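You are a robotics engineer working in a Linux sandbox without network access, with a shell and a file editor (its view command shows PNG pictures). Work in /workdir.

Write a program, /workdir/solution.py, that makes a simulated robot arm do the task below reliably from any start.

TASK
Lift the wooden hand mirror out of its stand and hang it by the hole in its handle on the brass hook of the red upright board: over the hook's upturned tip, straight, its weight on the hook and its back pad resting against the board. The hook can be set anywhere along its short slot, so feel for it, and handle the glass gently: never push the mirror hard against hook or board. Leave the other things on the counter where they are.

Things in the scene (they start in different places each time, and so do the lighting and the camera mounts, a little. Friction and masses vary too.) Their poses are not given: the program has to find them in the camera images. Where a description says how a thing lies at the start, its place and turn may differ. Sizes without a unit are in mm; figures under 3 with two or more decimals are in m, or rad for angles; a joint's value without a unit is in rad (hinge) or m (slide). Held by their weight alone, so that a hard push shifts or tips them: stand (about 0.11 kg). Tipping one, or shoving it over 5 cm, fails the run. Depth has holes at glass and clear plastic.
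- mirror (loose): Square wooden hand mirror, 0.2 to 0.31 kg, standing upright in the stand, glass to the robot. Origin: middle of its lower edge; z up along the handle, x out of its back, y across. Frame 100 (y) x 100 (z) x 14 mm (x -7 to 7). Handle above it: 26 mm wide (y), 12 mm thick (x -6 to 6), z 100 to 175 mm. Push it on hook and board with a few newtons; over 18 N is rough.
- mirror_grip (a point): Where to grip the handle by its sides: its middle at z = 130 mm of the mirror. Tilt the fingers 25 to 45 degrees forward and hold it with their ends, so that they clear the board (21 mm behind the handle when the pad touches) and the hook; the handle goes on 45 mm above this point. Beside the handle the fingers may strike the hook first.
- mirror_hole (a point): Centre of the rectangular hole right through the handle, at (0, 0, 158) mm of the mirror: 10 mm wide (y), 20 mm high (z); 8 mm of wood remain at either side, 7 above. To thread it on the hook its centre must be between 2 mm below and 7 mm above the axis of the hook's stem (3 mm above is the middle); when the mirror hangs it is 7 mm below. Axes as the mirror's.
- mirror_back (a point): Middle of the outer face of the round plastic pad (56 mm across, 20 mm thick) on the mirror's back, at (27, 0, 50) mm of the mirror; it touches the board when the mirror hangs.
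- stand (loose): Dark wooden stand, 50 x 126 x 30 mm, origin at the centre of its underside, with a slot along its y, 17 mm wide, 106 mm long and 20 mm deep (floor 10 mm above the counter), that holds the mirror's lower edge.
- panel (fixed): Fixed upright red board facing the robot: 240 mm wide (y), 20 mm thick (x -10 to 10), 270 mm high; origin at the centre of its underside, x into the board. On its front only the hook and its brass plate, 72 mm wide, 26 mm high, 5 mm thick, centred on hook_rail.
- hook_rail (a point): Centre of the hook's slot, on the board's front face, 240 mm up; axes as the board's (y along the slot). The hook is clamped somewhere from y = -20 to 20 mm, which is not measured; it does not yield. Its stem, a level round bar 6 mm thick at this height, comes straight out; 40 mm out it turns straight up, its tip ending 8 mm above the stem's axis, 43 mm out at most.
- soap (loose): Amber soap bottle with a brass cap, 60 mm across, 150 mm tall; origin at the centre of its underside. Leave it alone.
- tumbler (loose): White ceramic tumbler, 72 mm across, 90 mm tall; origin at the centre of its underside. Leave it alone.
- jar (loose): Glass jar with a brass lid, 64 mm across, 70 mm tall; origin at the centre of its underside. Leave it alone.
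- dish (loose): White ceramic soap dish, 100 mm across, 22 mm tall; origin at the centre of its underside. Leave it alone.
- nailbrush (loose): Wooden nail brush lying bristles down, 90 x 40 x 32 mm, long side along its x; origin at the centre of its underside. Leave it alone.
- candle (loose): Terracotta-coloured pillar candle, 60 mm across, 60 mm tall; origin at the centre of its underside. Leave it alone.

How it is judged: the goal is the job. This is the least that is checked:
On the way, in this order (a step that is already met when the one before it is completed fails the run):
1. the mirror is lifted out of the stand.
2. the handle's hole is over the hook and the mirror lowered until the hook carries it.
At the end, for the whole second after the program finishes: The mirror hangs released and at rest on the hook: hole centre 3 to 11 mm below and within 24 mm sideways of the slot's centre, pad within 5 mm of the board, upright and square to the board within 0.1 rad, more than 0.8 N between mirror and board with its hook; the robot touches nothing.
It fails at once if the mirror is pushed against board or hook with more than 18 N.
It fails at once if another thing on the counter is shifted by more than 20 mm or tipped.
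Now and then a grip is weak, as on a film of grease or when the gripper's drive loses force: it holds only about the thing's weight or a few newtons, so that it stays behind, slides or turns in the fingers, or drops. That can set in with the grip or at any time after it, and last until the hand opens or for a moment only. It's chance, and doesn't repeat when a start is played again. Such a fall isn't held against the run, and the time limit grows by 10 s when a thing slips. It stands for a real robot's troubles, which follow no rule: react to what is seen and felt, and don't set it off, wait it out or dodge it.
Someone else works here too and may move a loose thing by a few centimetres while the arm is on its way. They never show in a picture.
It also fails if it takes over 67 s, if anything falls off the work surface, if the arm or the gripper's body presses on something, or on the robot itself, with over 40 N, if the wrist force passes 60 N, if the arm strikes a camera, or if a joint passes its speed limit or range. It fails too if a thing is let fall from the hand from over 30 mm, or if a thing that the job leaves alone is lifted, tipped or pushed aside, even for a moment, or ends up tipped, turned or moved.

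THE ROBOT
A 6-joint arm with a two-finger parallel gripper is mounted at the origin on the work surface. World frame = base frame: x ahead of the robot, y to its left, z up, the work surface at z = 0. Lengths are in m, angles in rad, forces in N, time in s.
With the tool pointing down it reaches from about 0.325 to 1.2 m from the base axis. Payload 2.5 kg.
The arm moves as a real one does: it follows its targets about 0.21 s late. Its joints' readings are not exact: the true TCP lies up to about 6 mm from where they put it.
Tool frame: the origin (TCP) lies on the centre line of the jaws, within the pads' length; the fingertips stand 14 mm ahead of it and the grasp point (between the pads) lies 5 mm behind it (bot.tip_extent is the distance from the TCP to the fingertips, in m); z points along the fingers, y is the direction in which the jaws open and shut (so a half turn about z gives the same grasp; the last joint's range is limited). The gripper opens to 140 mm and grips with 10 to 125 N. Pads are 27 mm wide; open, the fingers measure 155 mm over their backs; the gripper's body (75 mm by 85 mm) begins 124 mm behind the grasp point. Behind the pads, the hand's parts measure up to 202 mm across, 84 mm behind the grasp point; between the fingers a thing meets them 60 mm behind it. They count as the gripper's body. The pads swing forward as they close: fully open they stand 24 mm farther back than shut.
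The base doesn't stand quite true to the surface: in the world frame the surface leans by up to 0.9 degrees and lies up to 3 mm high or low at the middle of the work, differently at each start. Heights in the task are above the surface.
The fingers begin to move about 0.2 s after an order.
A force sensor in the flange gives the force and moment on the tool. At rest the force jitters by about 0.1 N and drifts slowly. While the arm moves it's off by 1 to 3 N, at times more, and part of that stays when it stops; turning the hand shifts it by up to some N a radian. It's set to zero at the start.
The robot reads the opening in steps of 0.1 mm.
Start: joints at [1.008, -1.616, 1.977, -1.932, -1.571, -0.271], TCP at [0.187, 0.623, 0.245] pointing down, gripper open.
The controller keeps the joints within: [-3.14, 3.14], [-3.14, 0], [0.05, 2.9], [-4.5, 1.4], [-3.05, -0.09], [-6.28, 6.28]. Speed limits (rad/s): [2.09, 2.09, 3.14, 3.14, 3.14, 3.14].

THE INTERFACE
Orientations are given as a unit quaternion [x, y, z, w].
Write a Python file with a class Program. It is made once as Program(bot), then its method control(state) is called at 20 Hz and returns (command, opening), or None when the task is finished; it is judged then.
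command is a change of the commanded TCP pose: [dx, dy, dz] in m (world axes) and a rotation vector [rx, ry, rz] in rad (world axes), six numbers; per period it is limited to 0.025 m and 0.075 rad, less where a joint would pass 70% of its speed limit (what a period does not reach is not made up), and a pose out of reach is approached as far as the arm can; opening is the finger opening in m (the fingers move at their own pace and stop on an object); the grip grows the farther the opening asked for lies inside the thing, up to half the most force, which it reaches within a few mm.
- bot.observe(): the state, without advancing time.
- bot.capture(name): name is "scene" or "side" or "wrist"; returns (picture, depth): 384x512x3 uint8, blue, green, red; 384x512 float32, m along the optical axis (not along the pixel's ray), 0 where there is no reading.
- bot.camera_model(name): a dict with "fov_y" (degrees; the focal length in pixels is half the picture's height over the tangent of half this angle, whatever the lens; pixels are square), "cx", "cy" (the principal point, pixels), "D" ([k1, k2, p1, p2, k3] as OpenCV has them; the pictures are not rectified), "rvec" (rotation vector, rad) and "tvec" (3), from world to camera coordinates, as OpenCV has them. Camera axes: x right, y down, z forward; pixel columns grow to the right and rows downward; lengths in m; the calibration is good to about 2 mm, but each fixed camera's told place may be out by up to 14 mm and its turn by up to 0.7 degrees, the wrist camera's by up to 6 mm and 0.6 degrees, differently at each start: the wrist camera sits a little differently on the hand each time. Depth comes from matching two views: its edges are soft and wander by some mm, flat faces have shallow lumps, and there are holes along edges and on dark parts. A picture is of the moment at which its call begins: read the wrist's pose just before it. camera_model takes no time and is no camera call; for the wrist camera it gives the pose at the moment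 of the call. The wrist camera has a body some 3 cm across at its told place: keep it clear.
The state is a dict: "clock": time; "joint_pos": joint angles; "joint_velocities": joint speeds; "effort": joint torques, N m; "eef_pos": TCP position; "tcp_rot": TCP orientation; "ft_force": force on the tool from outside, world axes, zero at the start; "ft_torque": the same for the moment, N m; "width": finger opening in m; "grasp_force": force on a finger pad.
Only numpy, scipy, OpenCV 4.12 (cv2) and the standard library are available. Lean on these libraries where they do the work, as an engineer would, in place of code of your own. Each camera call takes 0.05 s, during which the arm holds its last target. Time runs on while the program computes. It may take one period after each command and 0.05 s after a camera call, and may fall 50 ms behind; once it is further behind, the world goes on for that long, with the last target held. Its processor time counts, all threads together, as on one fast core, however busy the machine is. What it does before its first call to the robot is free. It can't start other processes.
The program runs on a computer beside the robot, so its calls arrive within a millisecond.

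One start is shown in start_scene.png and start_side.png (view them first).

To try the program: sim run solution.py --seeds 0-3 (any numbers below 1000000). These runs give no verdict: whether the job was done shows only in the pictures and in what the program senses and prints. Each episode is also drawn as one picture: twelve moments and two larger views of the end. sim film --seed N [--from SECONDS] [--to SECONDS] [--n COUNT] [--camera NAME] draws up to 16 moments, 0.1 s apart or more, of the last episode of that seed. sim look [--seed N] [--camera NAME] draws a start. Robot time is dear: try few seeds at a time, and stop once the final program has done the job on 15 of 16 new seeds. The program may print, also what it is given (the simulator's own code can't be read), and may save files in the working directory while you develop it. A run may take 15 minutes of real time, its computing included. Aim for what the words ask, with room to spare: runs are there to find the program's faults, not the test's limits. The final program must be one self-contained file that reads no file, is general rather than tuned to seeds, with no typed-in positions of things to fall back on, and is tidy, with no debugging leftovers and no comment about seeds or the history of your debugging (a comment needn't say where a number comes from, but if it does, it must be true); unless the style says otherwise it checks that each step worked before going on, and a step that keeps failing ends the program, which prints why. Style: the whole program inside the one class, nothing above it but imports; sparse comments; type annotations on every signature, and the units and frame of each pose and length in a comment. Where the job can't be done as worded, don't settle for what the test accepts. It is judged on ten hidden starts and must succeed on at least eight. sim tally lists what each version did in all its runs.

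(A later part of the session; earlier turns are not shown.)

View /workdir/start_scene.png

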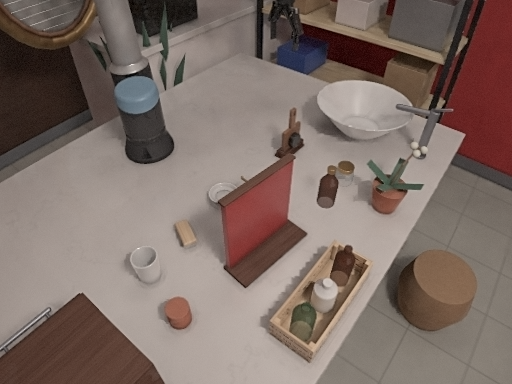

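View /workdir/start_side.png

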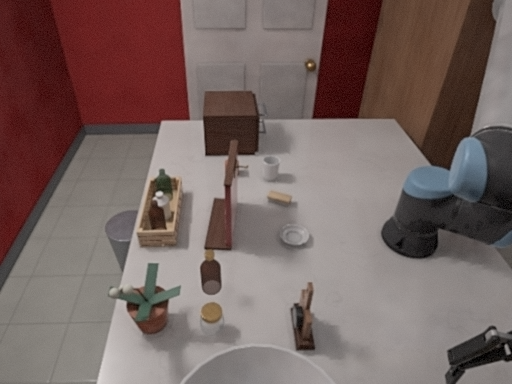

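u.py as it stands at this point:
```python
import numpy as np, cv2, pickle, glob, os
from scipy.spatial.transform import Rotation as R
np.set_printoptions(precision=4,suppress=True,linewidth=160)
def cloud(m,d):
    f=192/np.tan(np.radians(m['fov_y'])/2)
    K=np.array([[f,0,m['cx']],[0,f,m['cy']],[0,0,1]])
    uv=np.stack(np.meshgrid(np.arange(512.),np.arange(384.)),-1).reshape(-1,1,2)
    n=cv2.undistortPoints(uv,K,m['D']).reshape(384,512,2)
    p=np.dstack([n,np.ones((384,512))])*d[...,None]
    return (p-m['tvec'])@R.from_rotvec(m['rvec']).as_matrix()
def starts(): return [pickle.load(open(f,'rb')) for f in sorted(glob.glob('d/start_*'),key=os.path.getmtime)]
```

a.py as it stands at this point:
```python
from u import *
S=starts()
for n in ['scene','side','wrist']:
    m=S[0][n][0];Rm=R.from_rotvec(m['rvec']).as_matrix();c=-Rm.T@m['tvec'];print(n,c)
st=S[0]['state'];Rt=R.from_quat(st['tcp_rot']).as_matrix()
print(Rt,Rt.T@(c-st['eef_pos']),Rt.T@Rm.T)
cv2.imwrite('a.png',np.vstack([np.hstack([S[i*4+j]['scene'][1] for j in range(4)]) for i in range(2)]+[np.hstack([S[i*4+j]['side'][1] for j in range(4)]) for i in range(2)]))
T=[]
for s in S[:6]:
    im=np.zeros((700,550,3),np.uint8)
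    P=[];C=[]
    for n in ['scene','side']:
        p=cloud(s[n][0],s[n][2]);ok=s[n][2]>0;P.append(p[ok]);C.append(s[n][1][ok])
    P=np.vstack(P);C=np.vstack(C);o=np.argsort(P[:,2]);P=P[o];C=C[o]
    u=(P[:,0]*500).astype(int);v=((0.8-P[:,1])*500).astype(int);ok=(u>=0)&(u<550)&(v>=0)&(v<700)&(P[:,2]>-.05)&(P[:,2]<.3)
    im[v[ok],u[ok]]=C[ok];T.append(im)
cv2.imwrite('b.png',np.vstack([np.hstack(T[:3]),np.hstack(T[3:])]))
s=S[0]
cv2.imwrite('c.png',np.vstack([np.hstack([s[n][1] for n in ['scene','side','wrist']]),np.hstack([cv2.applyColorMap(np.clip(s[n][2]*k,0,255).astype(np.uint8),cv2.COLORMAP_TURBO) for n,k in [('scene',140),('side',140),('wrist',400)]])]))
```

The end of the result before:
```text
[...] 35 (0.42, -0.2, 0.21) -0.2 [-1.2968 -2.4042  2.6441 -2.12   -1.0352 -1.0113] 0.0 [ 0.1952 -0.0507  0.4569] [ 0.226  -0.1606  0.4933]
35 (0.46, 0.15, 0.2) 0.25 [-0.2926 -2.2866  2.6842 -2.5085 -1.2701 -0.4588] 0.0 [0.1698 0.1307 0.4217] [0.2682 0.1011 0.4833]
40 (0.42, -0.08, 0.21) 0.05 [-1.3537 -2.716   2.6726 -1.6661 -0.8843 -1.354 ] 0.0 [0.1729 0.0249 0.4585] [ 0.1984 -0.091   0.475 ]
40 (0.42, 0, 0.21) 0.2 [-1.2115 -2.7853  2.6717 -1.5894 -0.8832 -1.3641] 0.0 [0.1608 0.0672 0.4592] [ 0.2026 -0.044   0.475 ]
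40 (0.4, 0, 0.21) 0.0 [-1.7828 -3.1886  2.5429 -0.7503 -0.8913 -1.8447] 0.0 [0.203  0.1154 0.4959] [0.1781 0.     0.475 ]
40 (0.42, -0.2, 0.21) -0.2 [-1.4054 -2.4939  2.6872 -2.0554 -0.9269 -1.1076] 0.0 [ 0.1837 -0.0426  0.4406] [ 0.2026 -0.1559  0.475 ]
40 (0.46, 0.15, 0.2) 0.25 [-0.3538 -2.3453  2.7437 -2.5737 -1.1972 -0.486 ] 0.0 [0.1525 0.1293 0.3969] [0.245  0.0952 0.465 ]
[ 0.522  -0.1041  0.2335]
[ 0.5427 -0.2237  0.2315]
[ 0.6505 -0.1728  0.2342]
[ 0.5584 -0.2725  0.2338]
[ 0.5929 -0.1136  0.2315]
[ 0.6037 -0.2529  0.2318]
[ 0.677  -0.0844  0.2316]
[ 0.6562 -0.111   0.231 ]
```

```bash
cd /workdir; cat > a.py <<'E'
from u import *
from scipy import ndimage as ni
def clusters(P,cell=.008):
    ij=np.floor((P[:,:2]-P[:,:2].min(0))/cell).astype(int)
    g=np.zeros(ij.max(0)+1,int);np.add.at(g,tuple(ij.T),1)
    l,n=ni.label(g>=2,np.ones((3,3)));l=l[tuple(ij.T)]
    return [l==k for k in range(1,n+1) if (l==k).sum()>=15]
for i,s in enumerate(starts()):
    P=[];C=[]
    for n in ['scene','side']:
        p=cloud(s[n][0],s[n][2]);r=np.hypot(p[...,0],p[...,1]);ok=(s[n][2]>0)&(r>.3)&(r<1.0)&(p[...,0]>.2)
        p=p[ok];t=p[abs(p[:,2])<.03]
        for th in [.01,.005,.004]:
            A=np.c_[t[:,:2],np.ones(len(t))];c=np.linalg.lstsq(A,t[:,2])[0];t=t[abs(A@c-t[:,2])<th]
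        print(i,n,c);p[:,2]-=p[:,:2]@c[:2]+c[2]
        P.append(p);C.append(s[n][1][ok])
    P=np.vstack(P);C=np.vstack(C);ok=(P[:,2]>.06)&(P[:,2]<.35);P=P[ok];C=C[ok]
    for k in clusters(P):
        p=P[k];w,v=np.linalg.eigh(np.cov(p[:,:2].T));e=np.diff(np.percentile(p[:,:2]@v,[2,98],axis=0),axis=0)[0]
        print('   ',k.sum(),p.mean(0)[:2],e,round(np.percentile(p[:,2],99),3),np.median(C[k],0),round(np.arctan(v[1,0]/v[0,0]),2))
E
python3 a.py
```

```text
0 scene [ 0.018   0.0005 -0.0177]
0 side [ 0.0183 -0.009  -0.0028]
    498 [0.262  0.6114] [0.038  0.0476] 0.35 [50. 50. 52.] 1.47
    6686 [0.568  0.5428] [0.3103 0.3363] 0.16 [171. 178. 184.] 0.27
    12120 [ 0.5963 -0.6229] [0.1879 0.2746] 0.203 [50. 59. 79.] -0.97
    43 [ 0.455  -0.4149] [0.0222 0.0438] 0.068 [ 73.  89. 133.] 1.47
    4421 [ 0.5244 -0.0944] [0.0261 0.2403] 0.271 [ 66.  70. 121.] 0.04
    852 [0.5078 0.2777] [0.0384 0.0938] 0.177 [ 78.  89. 110.] 0.16
    524 [ 0.6745 -0.4143] [0.0643 0.0713] 0.082 [121. 129. 139.] 0.75
    514 [0.6789 0.3786] [0.0445 0.0587] 0.073 [ 83. 120. 145.] 0.1
    78 [0.68   0.1903] [0.0157 0.0329] 0.15 [ 83.  115.  136.5] 0.22
    2716 [0.8384 0.2875] [0.126 0.15 ] 0.222 [83. 97. 95.] -0.22
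    244 [ 0.86   -0.2919] [0.0231 0.1104] 0.073 [111.5 135.5 162. ] 1.53
    20 [ 0.8009 -0.2296] [0.0055 0.0264] 0.066 [122.5 143.  167.5] 0.15
    211 [ 0.8658 -0.0073] [0.0239 0.1173] 0.07 [127. 151. 177.] 1.54
    592 [ 0.8584 -0.1518] [0.0483 0.0614] 0.106 [134. 145. 154.] 0.51
1 scene [-0.0079  0.0174  0.0207]
1 side [-0.0093  0.0119 -0.0026]
    613 [0.2573 0.6046] [0.0451 0.0501] 0.349 [43. 45. 47.] 1.1
    134 [ 0.3649 -0.3778] [0.0376 0.0417] 0.065 [ 71.  83. 115.] 0.09
    10498 [ 0.5848 -0.6218] [0.1673 0.2747] 0.205 [45. 52. 69.] -0.97
    6683 [0.5624 0.5388] [0.3076 0.3397] 0.133 [174. 180. 185.] 0.21
    5186 [ 0.5439 -0.2157] [0.0223 0.2316] 0.271 [51. 55. 78.] -0.15
    785 [0.5304 0.3195] [0.034  0.0943] 0.178 [54. 62. 77.] 0.04
    499 [ 0.6739 -0.4035] [0.0681 0.0719] 0.084 [ 95. 103. 107.] 0.76
    109 [0.663  0.1797] [0.0215 0.0509] 0.152 [ 98. 134. 160.] 0.02
    411 [0.707  0.3054] [0.0442 0.0525] 0.073 [ 94. 136. 166.] 0.15
    2806 [0.8371 0.285 ] [0.123 0.153] 0.222 [70. 84. 81.] -0.2
    15 [ 0.7968 -0.2003] [0.0039 0.0274] 0.064 [102. 116. 135.] -0.09
    223 [ 0.8649 -0.2948] [0.0205 0.1127] 0.072 [ 96. 113. 136.] -1.57
    216 [ 0.861  -0.0065] [0.0279 0.1148] 0.071 [110.5 131.  158.5] 1.52
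    608 [ 0.855  -0.1546] [0.0524 0.0575] 0.106 [125.5 131.5 139. ] 0.42
2 scene [-0.0095  0.0053 -0.0003]
2 side [-0.0167 -0.0056  0.0046]
    538 [0.2585 0.603 ] [0.0381 0.0545] 0.35 [46.  46.5 48. ] 1.33
    7661 [0.5632 0.5308] [0.314  0.3399] 0.13 [152. 156. 161.] 0.42
    165 [ 0.442  -0.6678] [0.0328 0.0908] 0.163 [85. 87. 92.] 0.07
    112 [ 0.4467 -0.3452] [0.035  0.0429] 0.065 [ 68.   80.  118.5] 0.19
    9816 [ 0.5943 -0.6138] [0.1638 0.2477] 0.204 [58. 64. 80.] -1.04
    672 [0.6087 0.2478] [0.0368 0.0844] 0.173 [52. 61. 79.] 0.18
    422 [ 0.6485 -0.4383] [0.0651 0.0768] 0.145 [ 97. 104. 111.] 1.01
    4183 [ 0.6471 -0.1612] [0.0271 0.2363] 0.272 [67. 69. 89.] 0.14
    36 [ 0.6405 -0.7229] [0.0353 0.0545] 0.204 [77.5 82.  97.5] 0.53
    377 [0.6967 0.2831] [0.0493 0.0525] 0.083 [ 81. 116. 144.] 0.4
    133 [0.744  0.1593] [0.0307 0.0318] 0.153 [ 80. 106. 134.] 0.77
    2767 [0.8393 0.2821] [0.125  0.1534] 0.226 [77. 90. 89.] -0.22
    91 [ 0.8243 -0.0087] [0.0264 0.0577] 0.07 [122. 145. 170.] -1.54
    314 [ 0.8598 -0.2889] [0.0543 0.1204] 0.073 [100.  119.5 143. ] 1.48
    573 [ 0.8645 -0.1559] [0.0479 0.0529] 0.106 [125. 134. 142.] 1.31
    70 [ 0.9126 -0.0147] [0.0181 0.0356] 0.069 [121.  143.5 170. ] 0.76
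3 scene [ 0.0036  0.0225 -0.0023]
3 side [ 0.0136  0.0135 -0.0203]
    526 [0.2686 0.6133] [0.0317 0.0615] 0.35 [50. 51. 55.] 1.27
    7033 [0.5761 0.5455] [0.3038 0.3498] 0.136 [191. 192. 199.] 0.51
    10966 [ 0.5967 -0.6165] [0.1696 0.2785] 0.205 [53. 61. 81.] -0.98
    5594 [ 0.5586 -0.2661] [0.0662 0.2321] 0.271 [45. 48. 88.] -0.19
    705 [0.5959 0.1488] [0.0541 0.0932] 0.173 [49. 60. 81.] -0.18
    31 [ 0.6265 -0.7471] [0.0242 0.0555] 0.202 [67. 74. 93.] -1.52
    513 [ 0.6805 -0.4405] [0.0655 0.0824] 0.083 [124. 130. 141.] 1.3
    95 [0.7246 0.1454] [0.0334 0.0352] 0.151 [ 91. 122. 154.] -1.26
    3058 [0.832  0.2947] [0.1445 0.1748] 0.223 [ 80.  95. 104.] 1.49
    16 [ 0.7155 -0.6764] [0.023  0.0356] 0.2 [65.  72.5 92. ] 0.08
    228 [ 0.8552 -0.285 ] [0.0257 0.117 ] 0.074 [103.  124.5 153.5] -1.56
    15 [ 0.7962 -0.143 ] [0.0046 0.0263] 0.064 [127. 145. 170.] 0.06
    189 [ 0.8687 -0.002 ] [0.0445 0.1098] 0.071 [122. 148. 179.] 1.47
    562 [ 0.8626 -0.1468] [0.0456 0.0587] 0.105 [126.  133.5 145. ] -0.5
4 scene [-0.0057  0.0044  0.0131]
4 side [-0.0003 -0.0012  0.0086]
    528 [0.2619 0.616 ] [0.0419 0.0574] 0.35 [34. 35. 38.] 1.31
    554 [ 0.4088 -0.3977] [0.0747 0.072 ] 0.083 [109.  116.  127.5] 1.18
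    5377 [0.5677 0.5508] [0.3155 0.3287] 0.16 [125. 128. 137.] 0.21
    10012 [ 0.5928 -0.611 ] [0.1754 0.2707] 0.203 [66. 74. 92.] -0.96
    4220 [ 0.5917 -0.1042] [0.026  0.2465] 0.27 [51. 55. 76.] -0.02
    32 [ 0.6084 -0.7479] [0.0323 0.0894] 0.206 [ 76.  83. 100.] -1.57
    760 [0.6195 0.3337] [0.0375 0.1033] 0.175 [48.  58.  76.5] 0.08
    132 [ 0.703 -0.404] [0.0335 0.0406] 0.064 [ 91.5 106.  155. ] 1.39
    367 [0.7285 0.146 ] [0.044  0.0631] 0.072 [ 71. 102. 121.] 0.24
    129 [0.7196 0.3335] [0.0193 0.048 ] 0.152 [ 80. 107. 129.] 0.18
    2915 [0.8401 0.2943] [0.1226 0.1495] 0.225 [67. 78. 81.] -0.18
    203 [ 0.8615 -0.0013] [0.0298 0.1151] 0.071 [101. 119. 142.] 1.49
    252 [ 0.863  -0.2876] [0.0479 0.1195] 0.072 [105.5 125.  150. ] 1.5
    33 [ 0.8073 -0.1834] [0.0037 0.0742] 0.066 [ 94. 111. 133.] 0.04
    591 [ 0.8632 -0.1493] [0.0506 0.0625] 0.108 [127. 134. 145.] 0.59
5 scene [-0.005   0.0079  0.0055]
5 side [ 0.0034  0.0181 -0.0052]
    795 [0.2558 0.6026] [0.0399 0.0638] 0.35 [55. 55. 58.] 1.47
    6452 [0.563  0.5376] [0.3148 0.33  ] 0.16 [199. 200. 206.] 0.23
    10565 [ 0.5963 -0.6243] [0.1823 0.2687] 0.203 [47. 55. 73.] -1.04
    5016 [ 0.604  -0.2458] [0.0235 0.2353] 0.269 [44. 47. 72.] -0.05
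    811 [0.5933 0.1978] [0.0384 0.1019] 0.176 [58. 64. 77.] -0.16
    574 [ 0.6948 -0.4585] [0.0709 0.0727] 0.084 [107. 112. 121.] 0.7
    102 [0.7207 0.1398] [0.0236 0.0385] 0.153 [ 97.  129.  151.5] 0.08
    391 [0.7195 0.3329] [0.0414 0.0596] 0.077 [ 89. 132. 160.] 0.19
    2792 [0.8385 0.2845] [0.1257 0.1491] 0.225 [ 88. 105. 102.] -0.21
    262 [ 0.8572 -0.2963] [0.042  0.1163] 0.072 [107.  127.  149.5] 1.49
    192 [ 0.8567 -0.0112] [0.0355 0.112 ] 0.074 [122.  145.  168.5] 1.52
    599 [ 0.8598 -0.1596] [0.051  0.0612] 0.107 [136. 141. 151.] 0.35
6 scene [-0.0146 -0.002   0.0218]
6 side [-0.0134  0.0009 -0.0003]
    613 [0.2563 0.5987] [0.0395 0.055 ] 0.349 [55. 57. 60.] 1.45
    6112 [0.5562 0.5429] [0.315  0.3461] 0.159 [105. 106. 112.] 0.22
    9437 [ 0.5856 -0.6127] [0.1739 0.2583] 0.204 [72. 79. 97.] -1.02
    615 [ 0.4895 -0.3419] [0.0669 0.083 ] 0.082 [104. 112. 120.] 0.82
    824 [0.4867 0.1619] [0.0443 0.0901] 0.178 [63. 71. 85.] 0.18
    255 [ 0.6446 -0.4306] [0.0373 0.0431] 0.068 [ 82.  93. 132.] 0.36
    4769 [ 0.6766 -0.0724] [0.0231 0.2357] 0.27 [52. 57. 79.] -0.13
    498 [0.7085 0.3181] [0.0527 0.0532] 0.077 [ 81. 114. 137.] -0.59
    93 [0.7313 0.1372] [0.0251 0.0297] 0.15 [ 74.  99. 120.] -0.09
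    2815 [0.8358 0.285 ] [0.1197 0.1522] 0.224 [64. 74. 77.] -0.28
    31 [ 0.7937 -0.2393] [0.0064 0.0313] 0.064 [ 98. 115. 135.] -0.29
    201 [ 0.8526 -0.0088] [0.0248 0.1204] 0.07 [ 69.  84. 104.] 1.55
    196 [ 0.857  -0.2949] [0.0203 0.1117] 0.071 [ 88.5 108.  131. ] 1.55
    15 [ 0.7947 -0.0856] [0.0031 0.0327] 0.063 [54. 67. 86.] -0.02
    592 [ 0.854  -0.1549] [0.0484 0.0547] 0.107 [104. 110. 119.] -0.31
7 scene [0.0009 0.0161 0.0011]
7 side [ 0.0073  0.0116 -0.0024]
    719 [0.26   0.6088] [0.0374 0.0488] 0.35 [51. 52. 54.] 1.07
    519 [ 0.4089 -0.3569] [0.0643 0.0767] 0.085 [123. 131. 137.] 1.31
    222 [ 0.4237 -0.6677] [0.0382 0.1085] 0.163 [82. 86. 91.] -0.02
    7632 [0.5606 0.5407] [0.314 0.348] 0.14 [149. 155. 157.] 0.38
    10312 [ 0.5842 -0.6088] [0.1662 0.2669] 0.205 [44. 52. 72.] -0.99
    602 [0.5906 0.2303] [0.0347 0.0923] 0.17 [70. 79. 95.] 0.24
    4616 [ 0.6574 -0.0996] [0.0227 0.2336] 0.272 [ 59.  65. 118.] -0.09
    108 [ 0.6525 -0.4349] [0.0301 0.0418] 0.133 [ 78.   92.5 138. ] -1.27
    468 [0.6998 0.3579] [0.0446 0.051 ] 0.074 [ 89.5 131.  154. ] 0.16
    91 [0.7155 0.1417] [0.0293 0.0377] 0.151 [ 84. 113. 134.] -0.02
    2852 [0.8381 0.2927] [0.1194 0.1534] 0.225 [81. 92. 93.] -0.28
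    269 [ 0.8534 -0.286 ] [0.0302 0.1194] 0.072 [100. 122. 148.] 1.48
    21 [ 0.797 -0.15 ] [0.004  0.0551] 0.064 [106. 126. 152.] 0.0
    206 [0.8572 0.0002] [0.0241 0.1148] 0.072 [109.5 132.  156. ] -1.57
    616 [ 0.8559 -0.1482] [0.0501 0.0554] 0.107 [136. 142. 151.] -0.06
```

```bash
cd /workdir; cat > ex.py <<'E'
import numpy as np, cv2, pickle
from scipy import ndimage as ni
from scipy.spatial.transform import Rotation as R
np.set_printoptions(precision=4,suppress=True,linewidth=160)
def cloud(m,d):
    f=192/np.tan(np.radians(m['fov_y'])/2)
    K=np.array([[f,0,m['cx']],[0,f,m['cy']],[0,0,1]])
    uv=np.stack(np.meshgrid(np.arange(512.),np.arange(384.)),-1).reshape(-1,1,2)
    n=cv2.undistortPoints(uv,K,m['D']).reshape(384,512,2)
    p=np.dstack([n,np.ones((384,512))])*d[...,None]
    return (p-m['tvec'])@R.from_rotvec(m['rvec']).as_matrix()
def clusters(P,cell=.008):
    ij=np.floor((P[:,:2]-P[:,:2].min(0))/cell).astype(int)
    g=np.zeros(ij.max(0)+1,int);np.add.at(g,tuple(ij.T),1)
    l,n=ni.label(g>=2,np.ones((3,3)));l=l[tuple(ij.T)]
    return [l==k for k in range(1,n+1) if (l==k).sum()>=15]
def rot(yaw,t):
    t=np.radians(t)
    return R.from_euler('z',yaw)*R.from_matrix([[np.cos(t),0,np.sin(t)],[0,-1,0],[np.sin(t),0,-np.cos(t)]])
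class Program:
    def __init__(s,bot):
        s.bot=bot;s.st=bot.observe();s.p=s.st['eef_pos'].copy();s.r=R.from_quat(s.st['tcp_rot']);s.o=.14;s.g=s.run();s.out={}
    def control(s,st):
        s.st=st;return next(s.g,None)
    def move(s,p,r,v=.25):
        p0=s.p.copy();r0=s.r;rv=(r*r0.inv()).as_rotvec()
        n=int(max(np.linalg.norm(p-p0)/v,np.linalg.norm(rv)/.6,.5)*20)
        for i in range(1,n+1):
            u=i/n;u=u*u*(3-2*u);pn=p0+(p-p0)*u;rn=R.from_rotvec(rv*u)*r0
            c=np.r_[pn-s.p,(rn*s.r.inv()).as_rotvec()];s.p=pn;s.r=rn;yield c,s.o
        for i in range(12):
            yield np.zeros(6),s.o
        print(round(s.st['clock'],2),'err',s.st['eef_pos']-p,'F',s.st['ft_force'],s.st['ft_torque'],s.st['joint_pos'])
    def snap(s,k):
        st=s.bot.observe();m=s.bot.camera_model('wrist');s.out[k]=(m,*s.bot.capture('wrist'),st);return s.out[k]
    def run(s):
        P=[]
        for n in ['side','scene']:
            m=s.bot.camera_model(n);im,d=s.bot.capture(n)
            p=cloud(m,d);r=np.hypot(p[...,0],p[...,1]);ok=(d>0)&(r>.3)&(r<1.0)&(p[...,0]>.2)
            p=p[ok];t=p[abs(p[:,2])<.03][::9]
            for th in [.01,.005,.004]:
                A=np.c_[t[:,:2],np.ones(len(t))];c=np.linalg.lstsq(A,t[:,2])[0];t=t[abs(A@c-t[:,2])<th]
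            p[:,2]-=p[:,:2]@c[:2]+c[2];P.append(p)
        name='d/ex_%d.pkl'%(abs(m['tvec'][0])*1e7)
        P=np.vstack(P);P=P[(P[:,2]>.06)&(P[:,2]<.35)]
        for k in clusters(P):
            p=P[k];w,v=np.linalg.eigh(np.cov(p[:,:2].T));top=np.percentile(p[:,2],99)
            if len(p)>500 and abs(top-.175)<.008: M=np.r_[p[p[:,2]>.14].mean(0)[:2],0];my=np.arctan(v[1,0]/v[0,0])
            if len(p)>500 and abs(top-.27)<.008: by=np.arctan(v[1,0]/v[0,0]);B=np.r_[v@np.percentile(p[:,:2]@v,[2,98],axis=0).mean(0),0]
        s.out['co']=(M,my,B,by);print(s.out['co'])
        Rm=R.from_euler('z',my);Rb=R.from_euler('z',by)
        yield from s.move(M+Rm.apply([-.08,0,.24]),rot(my,30));s.snap('m0')
        yield from s.move(B+Rb.apply([-.08,0,.22]),rot(by,30));s.snap('b0')
        yield from s.move(B+Rb.apply([-.08,0,.16]),rot(by,30));s.snap('b1')
        yield from s.move(B+Rb.apply([-.08,0.08,.20]),rot(by,30));s.snap('b2')
        yield from s.move(B+Rb.apply([-.1,0.08,.25]),rot(by,25))
        yield from s.move(M+Rm.apply([-.06,0,.25]),rot(my,30))
        s.o=.09
        yield from s.move(M+Rm.apply([-.06,0,.16]),rot(my,30));m,im,d,_=s.snap('m1')
        p=Rm.inv().apply(cloud(m,d)[d>0]-M);p=p[(abs(p[:,0])<.03)&(abs(p[:,1])<.03)&(p[:,2]>.16)];top=np.percentile(p[:,2],90)
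        p=p[p[:,2]>top-.004].mean(0);print(p,top);M=M+Rm.apply(p-[0,0,.175])
        yield from s.move(M+Rm.apply([0,0,.13]),rot(my,30),.08);s.snap('m2')
        s.o=0.
        for i in range(25):
            yield np.zeros(6),s.o
            print(round(s.st['width'],4),round(s.st['grasp_force'],1),s.st['ft_force'])
        s.snap('m3')
        yield from s.move(s.p+[0,0,.1],s.r,.1);s.snap('m4')
        yield from s.move(B+Rb.apply([-.1,0.2,.23]),rot(by,30))
        yield from s.move(B+Rb.apply([-.08,0,.215]),rot(by,30));s.snap('h0')
        pickle.dump(s.out,open(name,'wb'))
E
sim run ex.py --seeds 0-2; cat > v.py <<'E'
from u import *
for i,f in enumerate(sorted(glob.glob('d/ex_*'),key=os.path.getmtime)):
    o=pickle.load(open(f,'rb'));ks=[k for k in o if k!='co']
    g=lambda F:np.vstack([np.hstack([F(o[k]) for k in ks[j*3:j*3+3]]) for j in range(3)])
    cv2.imwrite(f'e{i}.png',g(lambda s:s[1]))
    cv2.imwrite(f'ed{i}.png',g(lambda s:cv2.applyColorMap(np.clip(s[2]*550,0,255).astype(np.uint8),cv2.COLORMAP_TURBO)))
E
python3 v.py
```

View /workdir/e0.png

View /workdir/ed0.png

```text
seed 0: ran (21.25 s)
  peaks (forces smoothed over 0.04 s; joint_speed as a share of its limit): {'wrist_N': 3.75, 'joint_speed': 0.64}
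  printed:
    (array([0.5228, 0.3182, 0.    ]), np.float64(0.09246223791852447), array([ 0.5398, -0.21  ,  0.    ]), np.float64(-0.15076941500708446))
    2.8 err [-0.  0. -0.] F [ 6.8551 -7.337   4.5563] [-0.2739  0.8965 -0.2014] [ 0.3783 -1.9991  2.4655 -2.543  -1.7122  0.2491]
    5.45 err [-0.      0.0001  0.    ] F [ 6.7148 -9.4752  4.9731] [-0.0709  0.8854 -0.2275] [-1.0789 -2.2022  2.5508 -2.2525 -1.159  -0.858 ]
    6.6 err [-0.      0.      0.0001] F [ 6.953  -9.6379  5.1494] [-0.0635  0.8748 -0.2215] [-1.079  -2.1232  2.6397 -2.4203 -1.159  -0.858 ]
    7.75 err [-0.     -0.0001 -0.    ] F [ 7.0998 -9.5808  4.4487] [-0.0747  0.8846 -0.2303] [-0.8832 -2.2343  2.6134 -2.3554 -1.2299 -0.6617]
    8.9 err [ 0.     -0.     -0.0001] F [ 7.1687 -9.6846  3.6611] [-0.1286  0.7161 -0.2235] [-0.8661 -2.2816  2.4961 -2.1239 -1.2898 -0.667 ]
    11.2 err [-0.     -0.0001 -0.    ] F [ 6.6466 -7.6605  4.5267] [-0.2929  0.9028 -0.2071] [ 0.3631 -1.9722  2.4324 -2.5387 -1.7049  0.2359]
    12.3 err [-0.     -0.      0.0001] F [ 6.5346 -7.3347  4.8136] [-0.2769  0.9079 -0.2028] [ 0.3633 -1.8391  2.5447 -2.784  -1.705   0.236 ]
    [ 0.0001 -0.0108  0.1874] 0.1881880421820533
    13.7 err [-0. -0.  0.] F [ 6.1233 -7.4485  4.8829] [-0.2861  0.9212 -0.1961] [ 0.3014 -1.7103  2.498  -2.8726 -1.6747  0.1816]
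    0.09 0.0 [ 5.9445 -7.5526  4.9085]
    0.09 0.0 [ 6.1004 -7.4378  4.8791]
    0.09 0.0 [ 5.9957 -7.492   4.9817]
    0.09 0.0 [ 5.8761 -7.3499  4.9326]
    0.0801 0.0 [ 6.27   -7.3491  4.7438]
    0.0676 0.0 [ 5.9398 -7.322   4.7468]
    0.0552 0.0 [ 6.02   -7.3599  4.9768]
    0.0427 0.0 [ 6.0352 -7.2832  4.8886]
    0.0301 0.0 [ 6.1739 -7.3498  4.8294]
    0.0235 60.8 [ 5.921  -6.6379  7.06  ]
    0.0235 60.8 [ 5.8026 -7.1334  6.9479]
    0.0235 60.8 [ 5.7028 -7.3393  6.9757]
    0.0235 60.8 [ 5.7998 -7.2919  6.7698]
    0.0235 60.8 [ 5.5679 -7.328   6.9309]
    0.0235 60.8 [ 5.6383 -7.135   6.8734]
    0.0235 60.8 [ 5.6073 -7.2259  6.9332]
    0.0235 60.8 [ 5.7196 -7.0586  7.0061]
    0.0235 60.8 [ 5.6434 -7.3097  6.8425]
    0.0235 60.8 [ 5.728  -7.4033  7.0812]
    0.0235 60.8 [ 5.5716 -7.3658  6.9205]
    0.0235 60.8 [ 5.6255 -7.3701  6.7818]
    0.0235 60.8 [ 5.678  -7.4244  6.9563]
    0.0235 60.8 [ 5.5494 -7.3372  6.9141]
    0.0235 60.8 [ 5.6038 -7.2718  6.7487]
    0.0235 60.8 [ 5.6203 -7.2979  6.8174]
    16.65 err [-0.0003 -0.0001 -0.0005] F [ 6.5535 -7.3883  1.5941] [-0.33    1.4502 -0.1929] [ 0.3014 -1.8644  2.3864 -2.606  -1.6747  0.1816]
    18.5 err [-0.0002  0.0002 -0.0005] F [ 6.8562 -9.8324  1.8002] [ 0.0055  1.4287 -0.2306] [-0.5199 -2.2941  2.5921 -2.3619 -1.3894 -0.3233]
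    19.9 err [-0.0001  0.0003 -0.0004] F [ 6.6495 -9.1857  1.995 ] [ 0.0194  1.4256 -0.2245] [-1.0788 -2.1971  2.5589 -2.265  -1.1592 -0.8578]
seed 1: ran (20.05 s)
  peaks (forces smoothed over 0.04 s; joint_speed as a share of its limit): {'wrist_N': 3.55, 'joint_speed': 0.47}
  printed:
    (array([0.6013, 0.2511, 0.    ]), np.float64(0.17517299822249527), array([ 0.641 , -0.1534,  0.    ]), np.float64(0.14309220491947583))
    2.7 err [-0.  0. -0.] F [-8.8143 -0.2881 -2.6148] [-0.2097  1.1679 -0.0182] [ 0.0915 -1.974   2.456  -2.5748 -1.529  -0.0726]
    4.95 err [-0.      0.0001  0.    ] F [-8.6998 -0.4688 -2.341 ] [-0.1716  1.1769 -0.0251] [-0.8643 -1.9402  2.4288 -2.3584 -1.1344 -0.9405]
    6.1 err [-0.      0.      0.0001] F [-8.9784 -0.5761 -2.0208] [-0.1694  1.1901 -0.0317] [-0.8644 -1.856   2.5037 -2.5175 -1.1343 -0.9407]
    7.25 err [ 0.     -0.0001 -0.    ] F [-8.6385 -1.0653 -2.623 ] [-0.1674  1.189  -0.0322] [-0.7398 -2.0024  2.5131 -2.4329 -1.1741 -0.8117]
    8.4 err [ 0.      0.     -0.0001] F [-8.1288 -0.5725 -2.0268] [-0.1444  1.0152 -0.032 ] [-0.7251 -2.0669  2.4078 -2.2043 -1.2423 -0.8193]
    10.3 err [-0.     -0.0001 -0.    ] F [-8.1963 -1.2745 -2.5259] [-0.2031  1.1712 -0.0331] [ 0.0955 -1.9395  2.4175 -2.571  -1.531  -0.069 ]
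    11.4 err [-0.     -0.      0.0001] F [-8.307  -0.9946 -2.3206] [-0.2013  1.1769 -0.0239] [ 0.0957 -1.806   2.5268 -2.8138 -1.5311 -0.0688]
    [-0.0041 -0.0065  0.1816] 0.1824657614142452
    12.8 err [-0. -0.  0.] F [-8.7871 -0.5842 -1.9151] [-0.2127  1.1696 -0.0256] [ 0.091  -1.6533  2.4674 -2.9069 -1.5288 -0.0729]
    0.09 0.0 [-8.7317 -0.5026 -1.9555]
    0.09 0.0 [-8.9886 -0.53   -1.7213]
    0.09 0.0 [-8.8162 -0.7603 -1.9993]
    0.09 0.0 [-8.999  -0.6914 -1.9281]
    0.0801 0.0 [-8.6744 -0.7406 -2.1748]
    0.0676 0.0 [-8.8916 -0.7053 -2.1756]
    0.0552 0.0 [-8.8787 -0.8148 -2.0571]
    0.0427 0.0 [-8.8239 -0.6555 -2.0317]
    0.0301 0.1 [-7.8623 -2.5794 -1.01  ]
    0.0239 61.0 [-8.9228  0.0302 -0.3882]
    0.0239 60.8 [-8.938  -0.4164 -0.4722]
    0.0239 60.8 [-8.8138 -0.606  -0.6364]
    0.0239 60.8 [-8.9339 -0.4574 -0.5596]
    0.0239 60.8 [-8.7869 -0.4241 -0.6717]
    0.0239 60.8 [-8.8238 -0.3679 -0.4984]
    0.0239 60.8 [-8.7304 -0.327  -0.5499]
    0.0239 60.8 [-8.9062 -0.3857 -0.6951]
    0.0239 60.8 [-8.8808 -0.4091 -0.5183]
    0.0239 60.8 [-8.8106 -0.3013 -0.5454]
    0.0239 60.8 [-8.8669 -0.345  -0.6774]
    0.0239 60.8 [-8.8229 -0.2666 -0.604 ]
    0.0239 60.8 [-8.8686 -0.4211 -0.5432]
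    0.0239 60.8 [-8.7307 -0.3405 -0.5694]
    0.0239 60.8 [-8.7367 -0.2545 -0.6757]
    0.0239 60.8 [-9.0484 -0.2425 -0.5661]
    15.75 err [-0.0002 -0.     -0.0004] F [-8.6233 -0.8339 -5.5213] [-0.2871  1.6337 -0.029 ] [ 0.091  -1.8082  2.3621 -2.646  -1.5288 -0.0729]
    17.3 err [-0.0001  0.0002 -0.0004] F [-8.8034 -0.1494 -4.9569] [-0.2378  1.6339 -0.0285] [-0.5167 -2.1725  2.5422 -2.3678 -1.2594 -0.5915]
    18.7 err [-0.0002  0.0002 -0.0003] F [-8.6855 -0.3746 -4.9821] [-0.2436  1.6522 -0.0328] [-0.8642 -1.9343  2.4357 -2.3707 -1.1345 -0.9405]
seed 2: ran (20.45 s)
  peaks (forces smoothed over 0.04 s; joint_speed as a share of its limit): {'wrist_N': 3.7, 'joint_speed': 0.6}
  printed:
    (array([0.5875, 0.1464, 0.    ]), np.float64(-0.19693438700149438), array([ 0.5414, -0.2551,  0.    ]), np.float64(-0.1857262060726173))
    3.25 err [-0.  0.  0.] F [-3.3731 -1.2385 -0.4906] [ 0.229   1.14   -0.0285] [ 0.0636 -2.0207  2.4767 -2.5357 -1.6999  0.2268]
    5.5 err [0.     0.0001 0.    ] F [-3.6055 -0.9969 -0.2405] [ 0.208   1.1489 -0.0292] [-1.1244 -2.1336  2.5257 -2.2917 -1.1556 -0.8688]
    6.65 err [-0.      0.      0.0001] F [-3.3908 -1.4646 -0.4087] [ 0.2221  1.1476 -0.0282] [-1.1245 -2.0509  2.611  -2.4596 -1.1555 -0.8689]
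    7.8 err [ 0.     -0.0001 -0.    ] F [-3.5367 -1.5039 -0.5886] [ 0.2332  1.1475 -0.0256] [-0.9483 -2.1741  2.5926 -2.3848 -1.2181 -0.6913]
    8.95 err [ 0.     -0.     -0.0001] F [-2.9587 -1.3999 -0.7306] [ 0.1963  0.9692 -0.0204] [-0.9319 -2.2277  2.478  -2.1511 -1.2797 -0.6974]
    10.8 err [-0.     -0.0001  0.    ] F [-3.3272 -1.4885 -0.2128] [ 0.2268  1.1454 -0.0209] [ 0.0493 -1.9923  2.4435 -2.5323 -1.693   0.2143]
    11.9 err [-0.     -0.      0.0001] F [-3.1475 -1.2955  0.1278] [ 0.2304  1.1501 -0.0256] [ 0.0496 -1.8587  2.5574 -2.7798 -1.6931  0.2146]
    [-0.0039 -0.0132  0.1815] 0.18234325889767433
    13.3 err [-0.  0.  0.] F [-3.6733 -1.0831 -0.1591] [ 0.2253  1.1369 -0.0301] [-0.0145 -1.7239  2.5239 -2.8872 -1.6616  0.1584]
    0.09 0.0 [-3.6238 -1.2792 -0.019 ]
    0.09 0.0 [-3.7428 -1.2759 -0.2794]
    0.09 0.0 [-3.567  -1.2418 -0.2172]
    0.09 0.0 [-3.6037 -1.2328 -0.43  ]
    0.0801 0.0 [-3.6086 -1.3166 -0.3352]
    0.0676 0.0 [-3.4825 -1.1487 -0.3478]
    0.0552 0.0 [-3.5719 -1.2665 -0.4323]
    0.0427 0.0 [-3.5777 -1.0358 -0.1389]
    0.0301 0.0 [-3.5957 -1.2148 -0.3572]
    0.0235 61.1 [-3.757  -1.4149 -0.1273]
    0.0235 61.0 [-3.2352 -1.7026  0.6829]
    0.0235 61.0 [-3.4608 -1.7636  0.7063]
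    0.0235 61.0 [-3.3683 -1.9168  0.7372]
    0.0235 61.0 [-3.1801 -1.7174  0.9683]
    0.0235 61.0 [-3.3088 -1.8193  0.9014]
    0.0235 61.0 [-3.4268 -1.7355  0.7576]
    0.0235 61.0 [-3.4401 -1.8325  0.74  ]
    0.0235 61.0 [-3.2879 -1.7347  0.817 ]
    0.0235 61.0 [-3.2574 -1.7195  0.9315]
    0.0235 61.0 [-3.4892 -1.7798  0.8863]
    0.0235 61.0 [-3.3591 -1.818   0.7306]
    0.0235 61.0 [-3.2997 -1.7029  0.7779]
    0.0235 61.0 [-3.4722 -1.9284  0.7796]
    0.0235 61.0 [-3.4629 -1.7222  0.7001]
    0.0235 61.0 [-3.3091 -1.765   0.7446]
    16.25 err [-0.0003  0.     -0.0005] F [-3.4285 -0.9166 -3.2347] [ 0.3283  1.6622 -0.0136] [-0.0145 -1.8847  2.4116 -2.6132 -1.6616  0.1584]
    17.7 err [-0.0001  0.0002 -0.0004] F [-3.0265 -1.0795 -3.7228] [ 0.3103  1.6671 -0.0236] [-0.6217 -2.2654  2.5821 -2.3688 -1.3582 -0.3834]
    19.1 err [-0.0001  0.0003 -0.0004] F [-3.3964 -0.6506 -3.3198] [ 0.3135  1.6803 -0.0241] [-1.1243 -2.128   2.5335 -2.3043 -1.1558 -0.8687]
seed 0 drawn, picture: /workdir/pics/film_11_0.png
seed 1 drawn, picture: /workdir/pics/film_11_1.png
seed 2 drawn, picture: /workdir/pics/film_11_2.png
3 run
```

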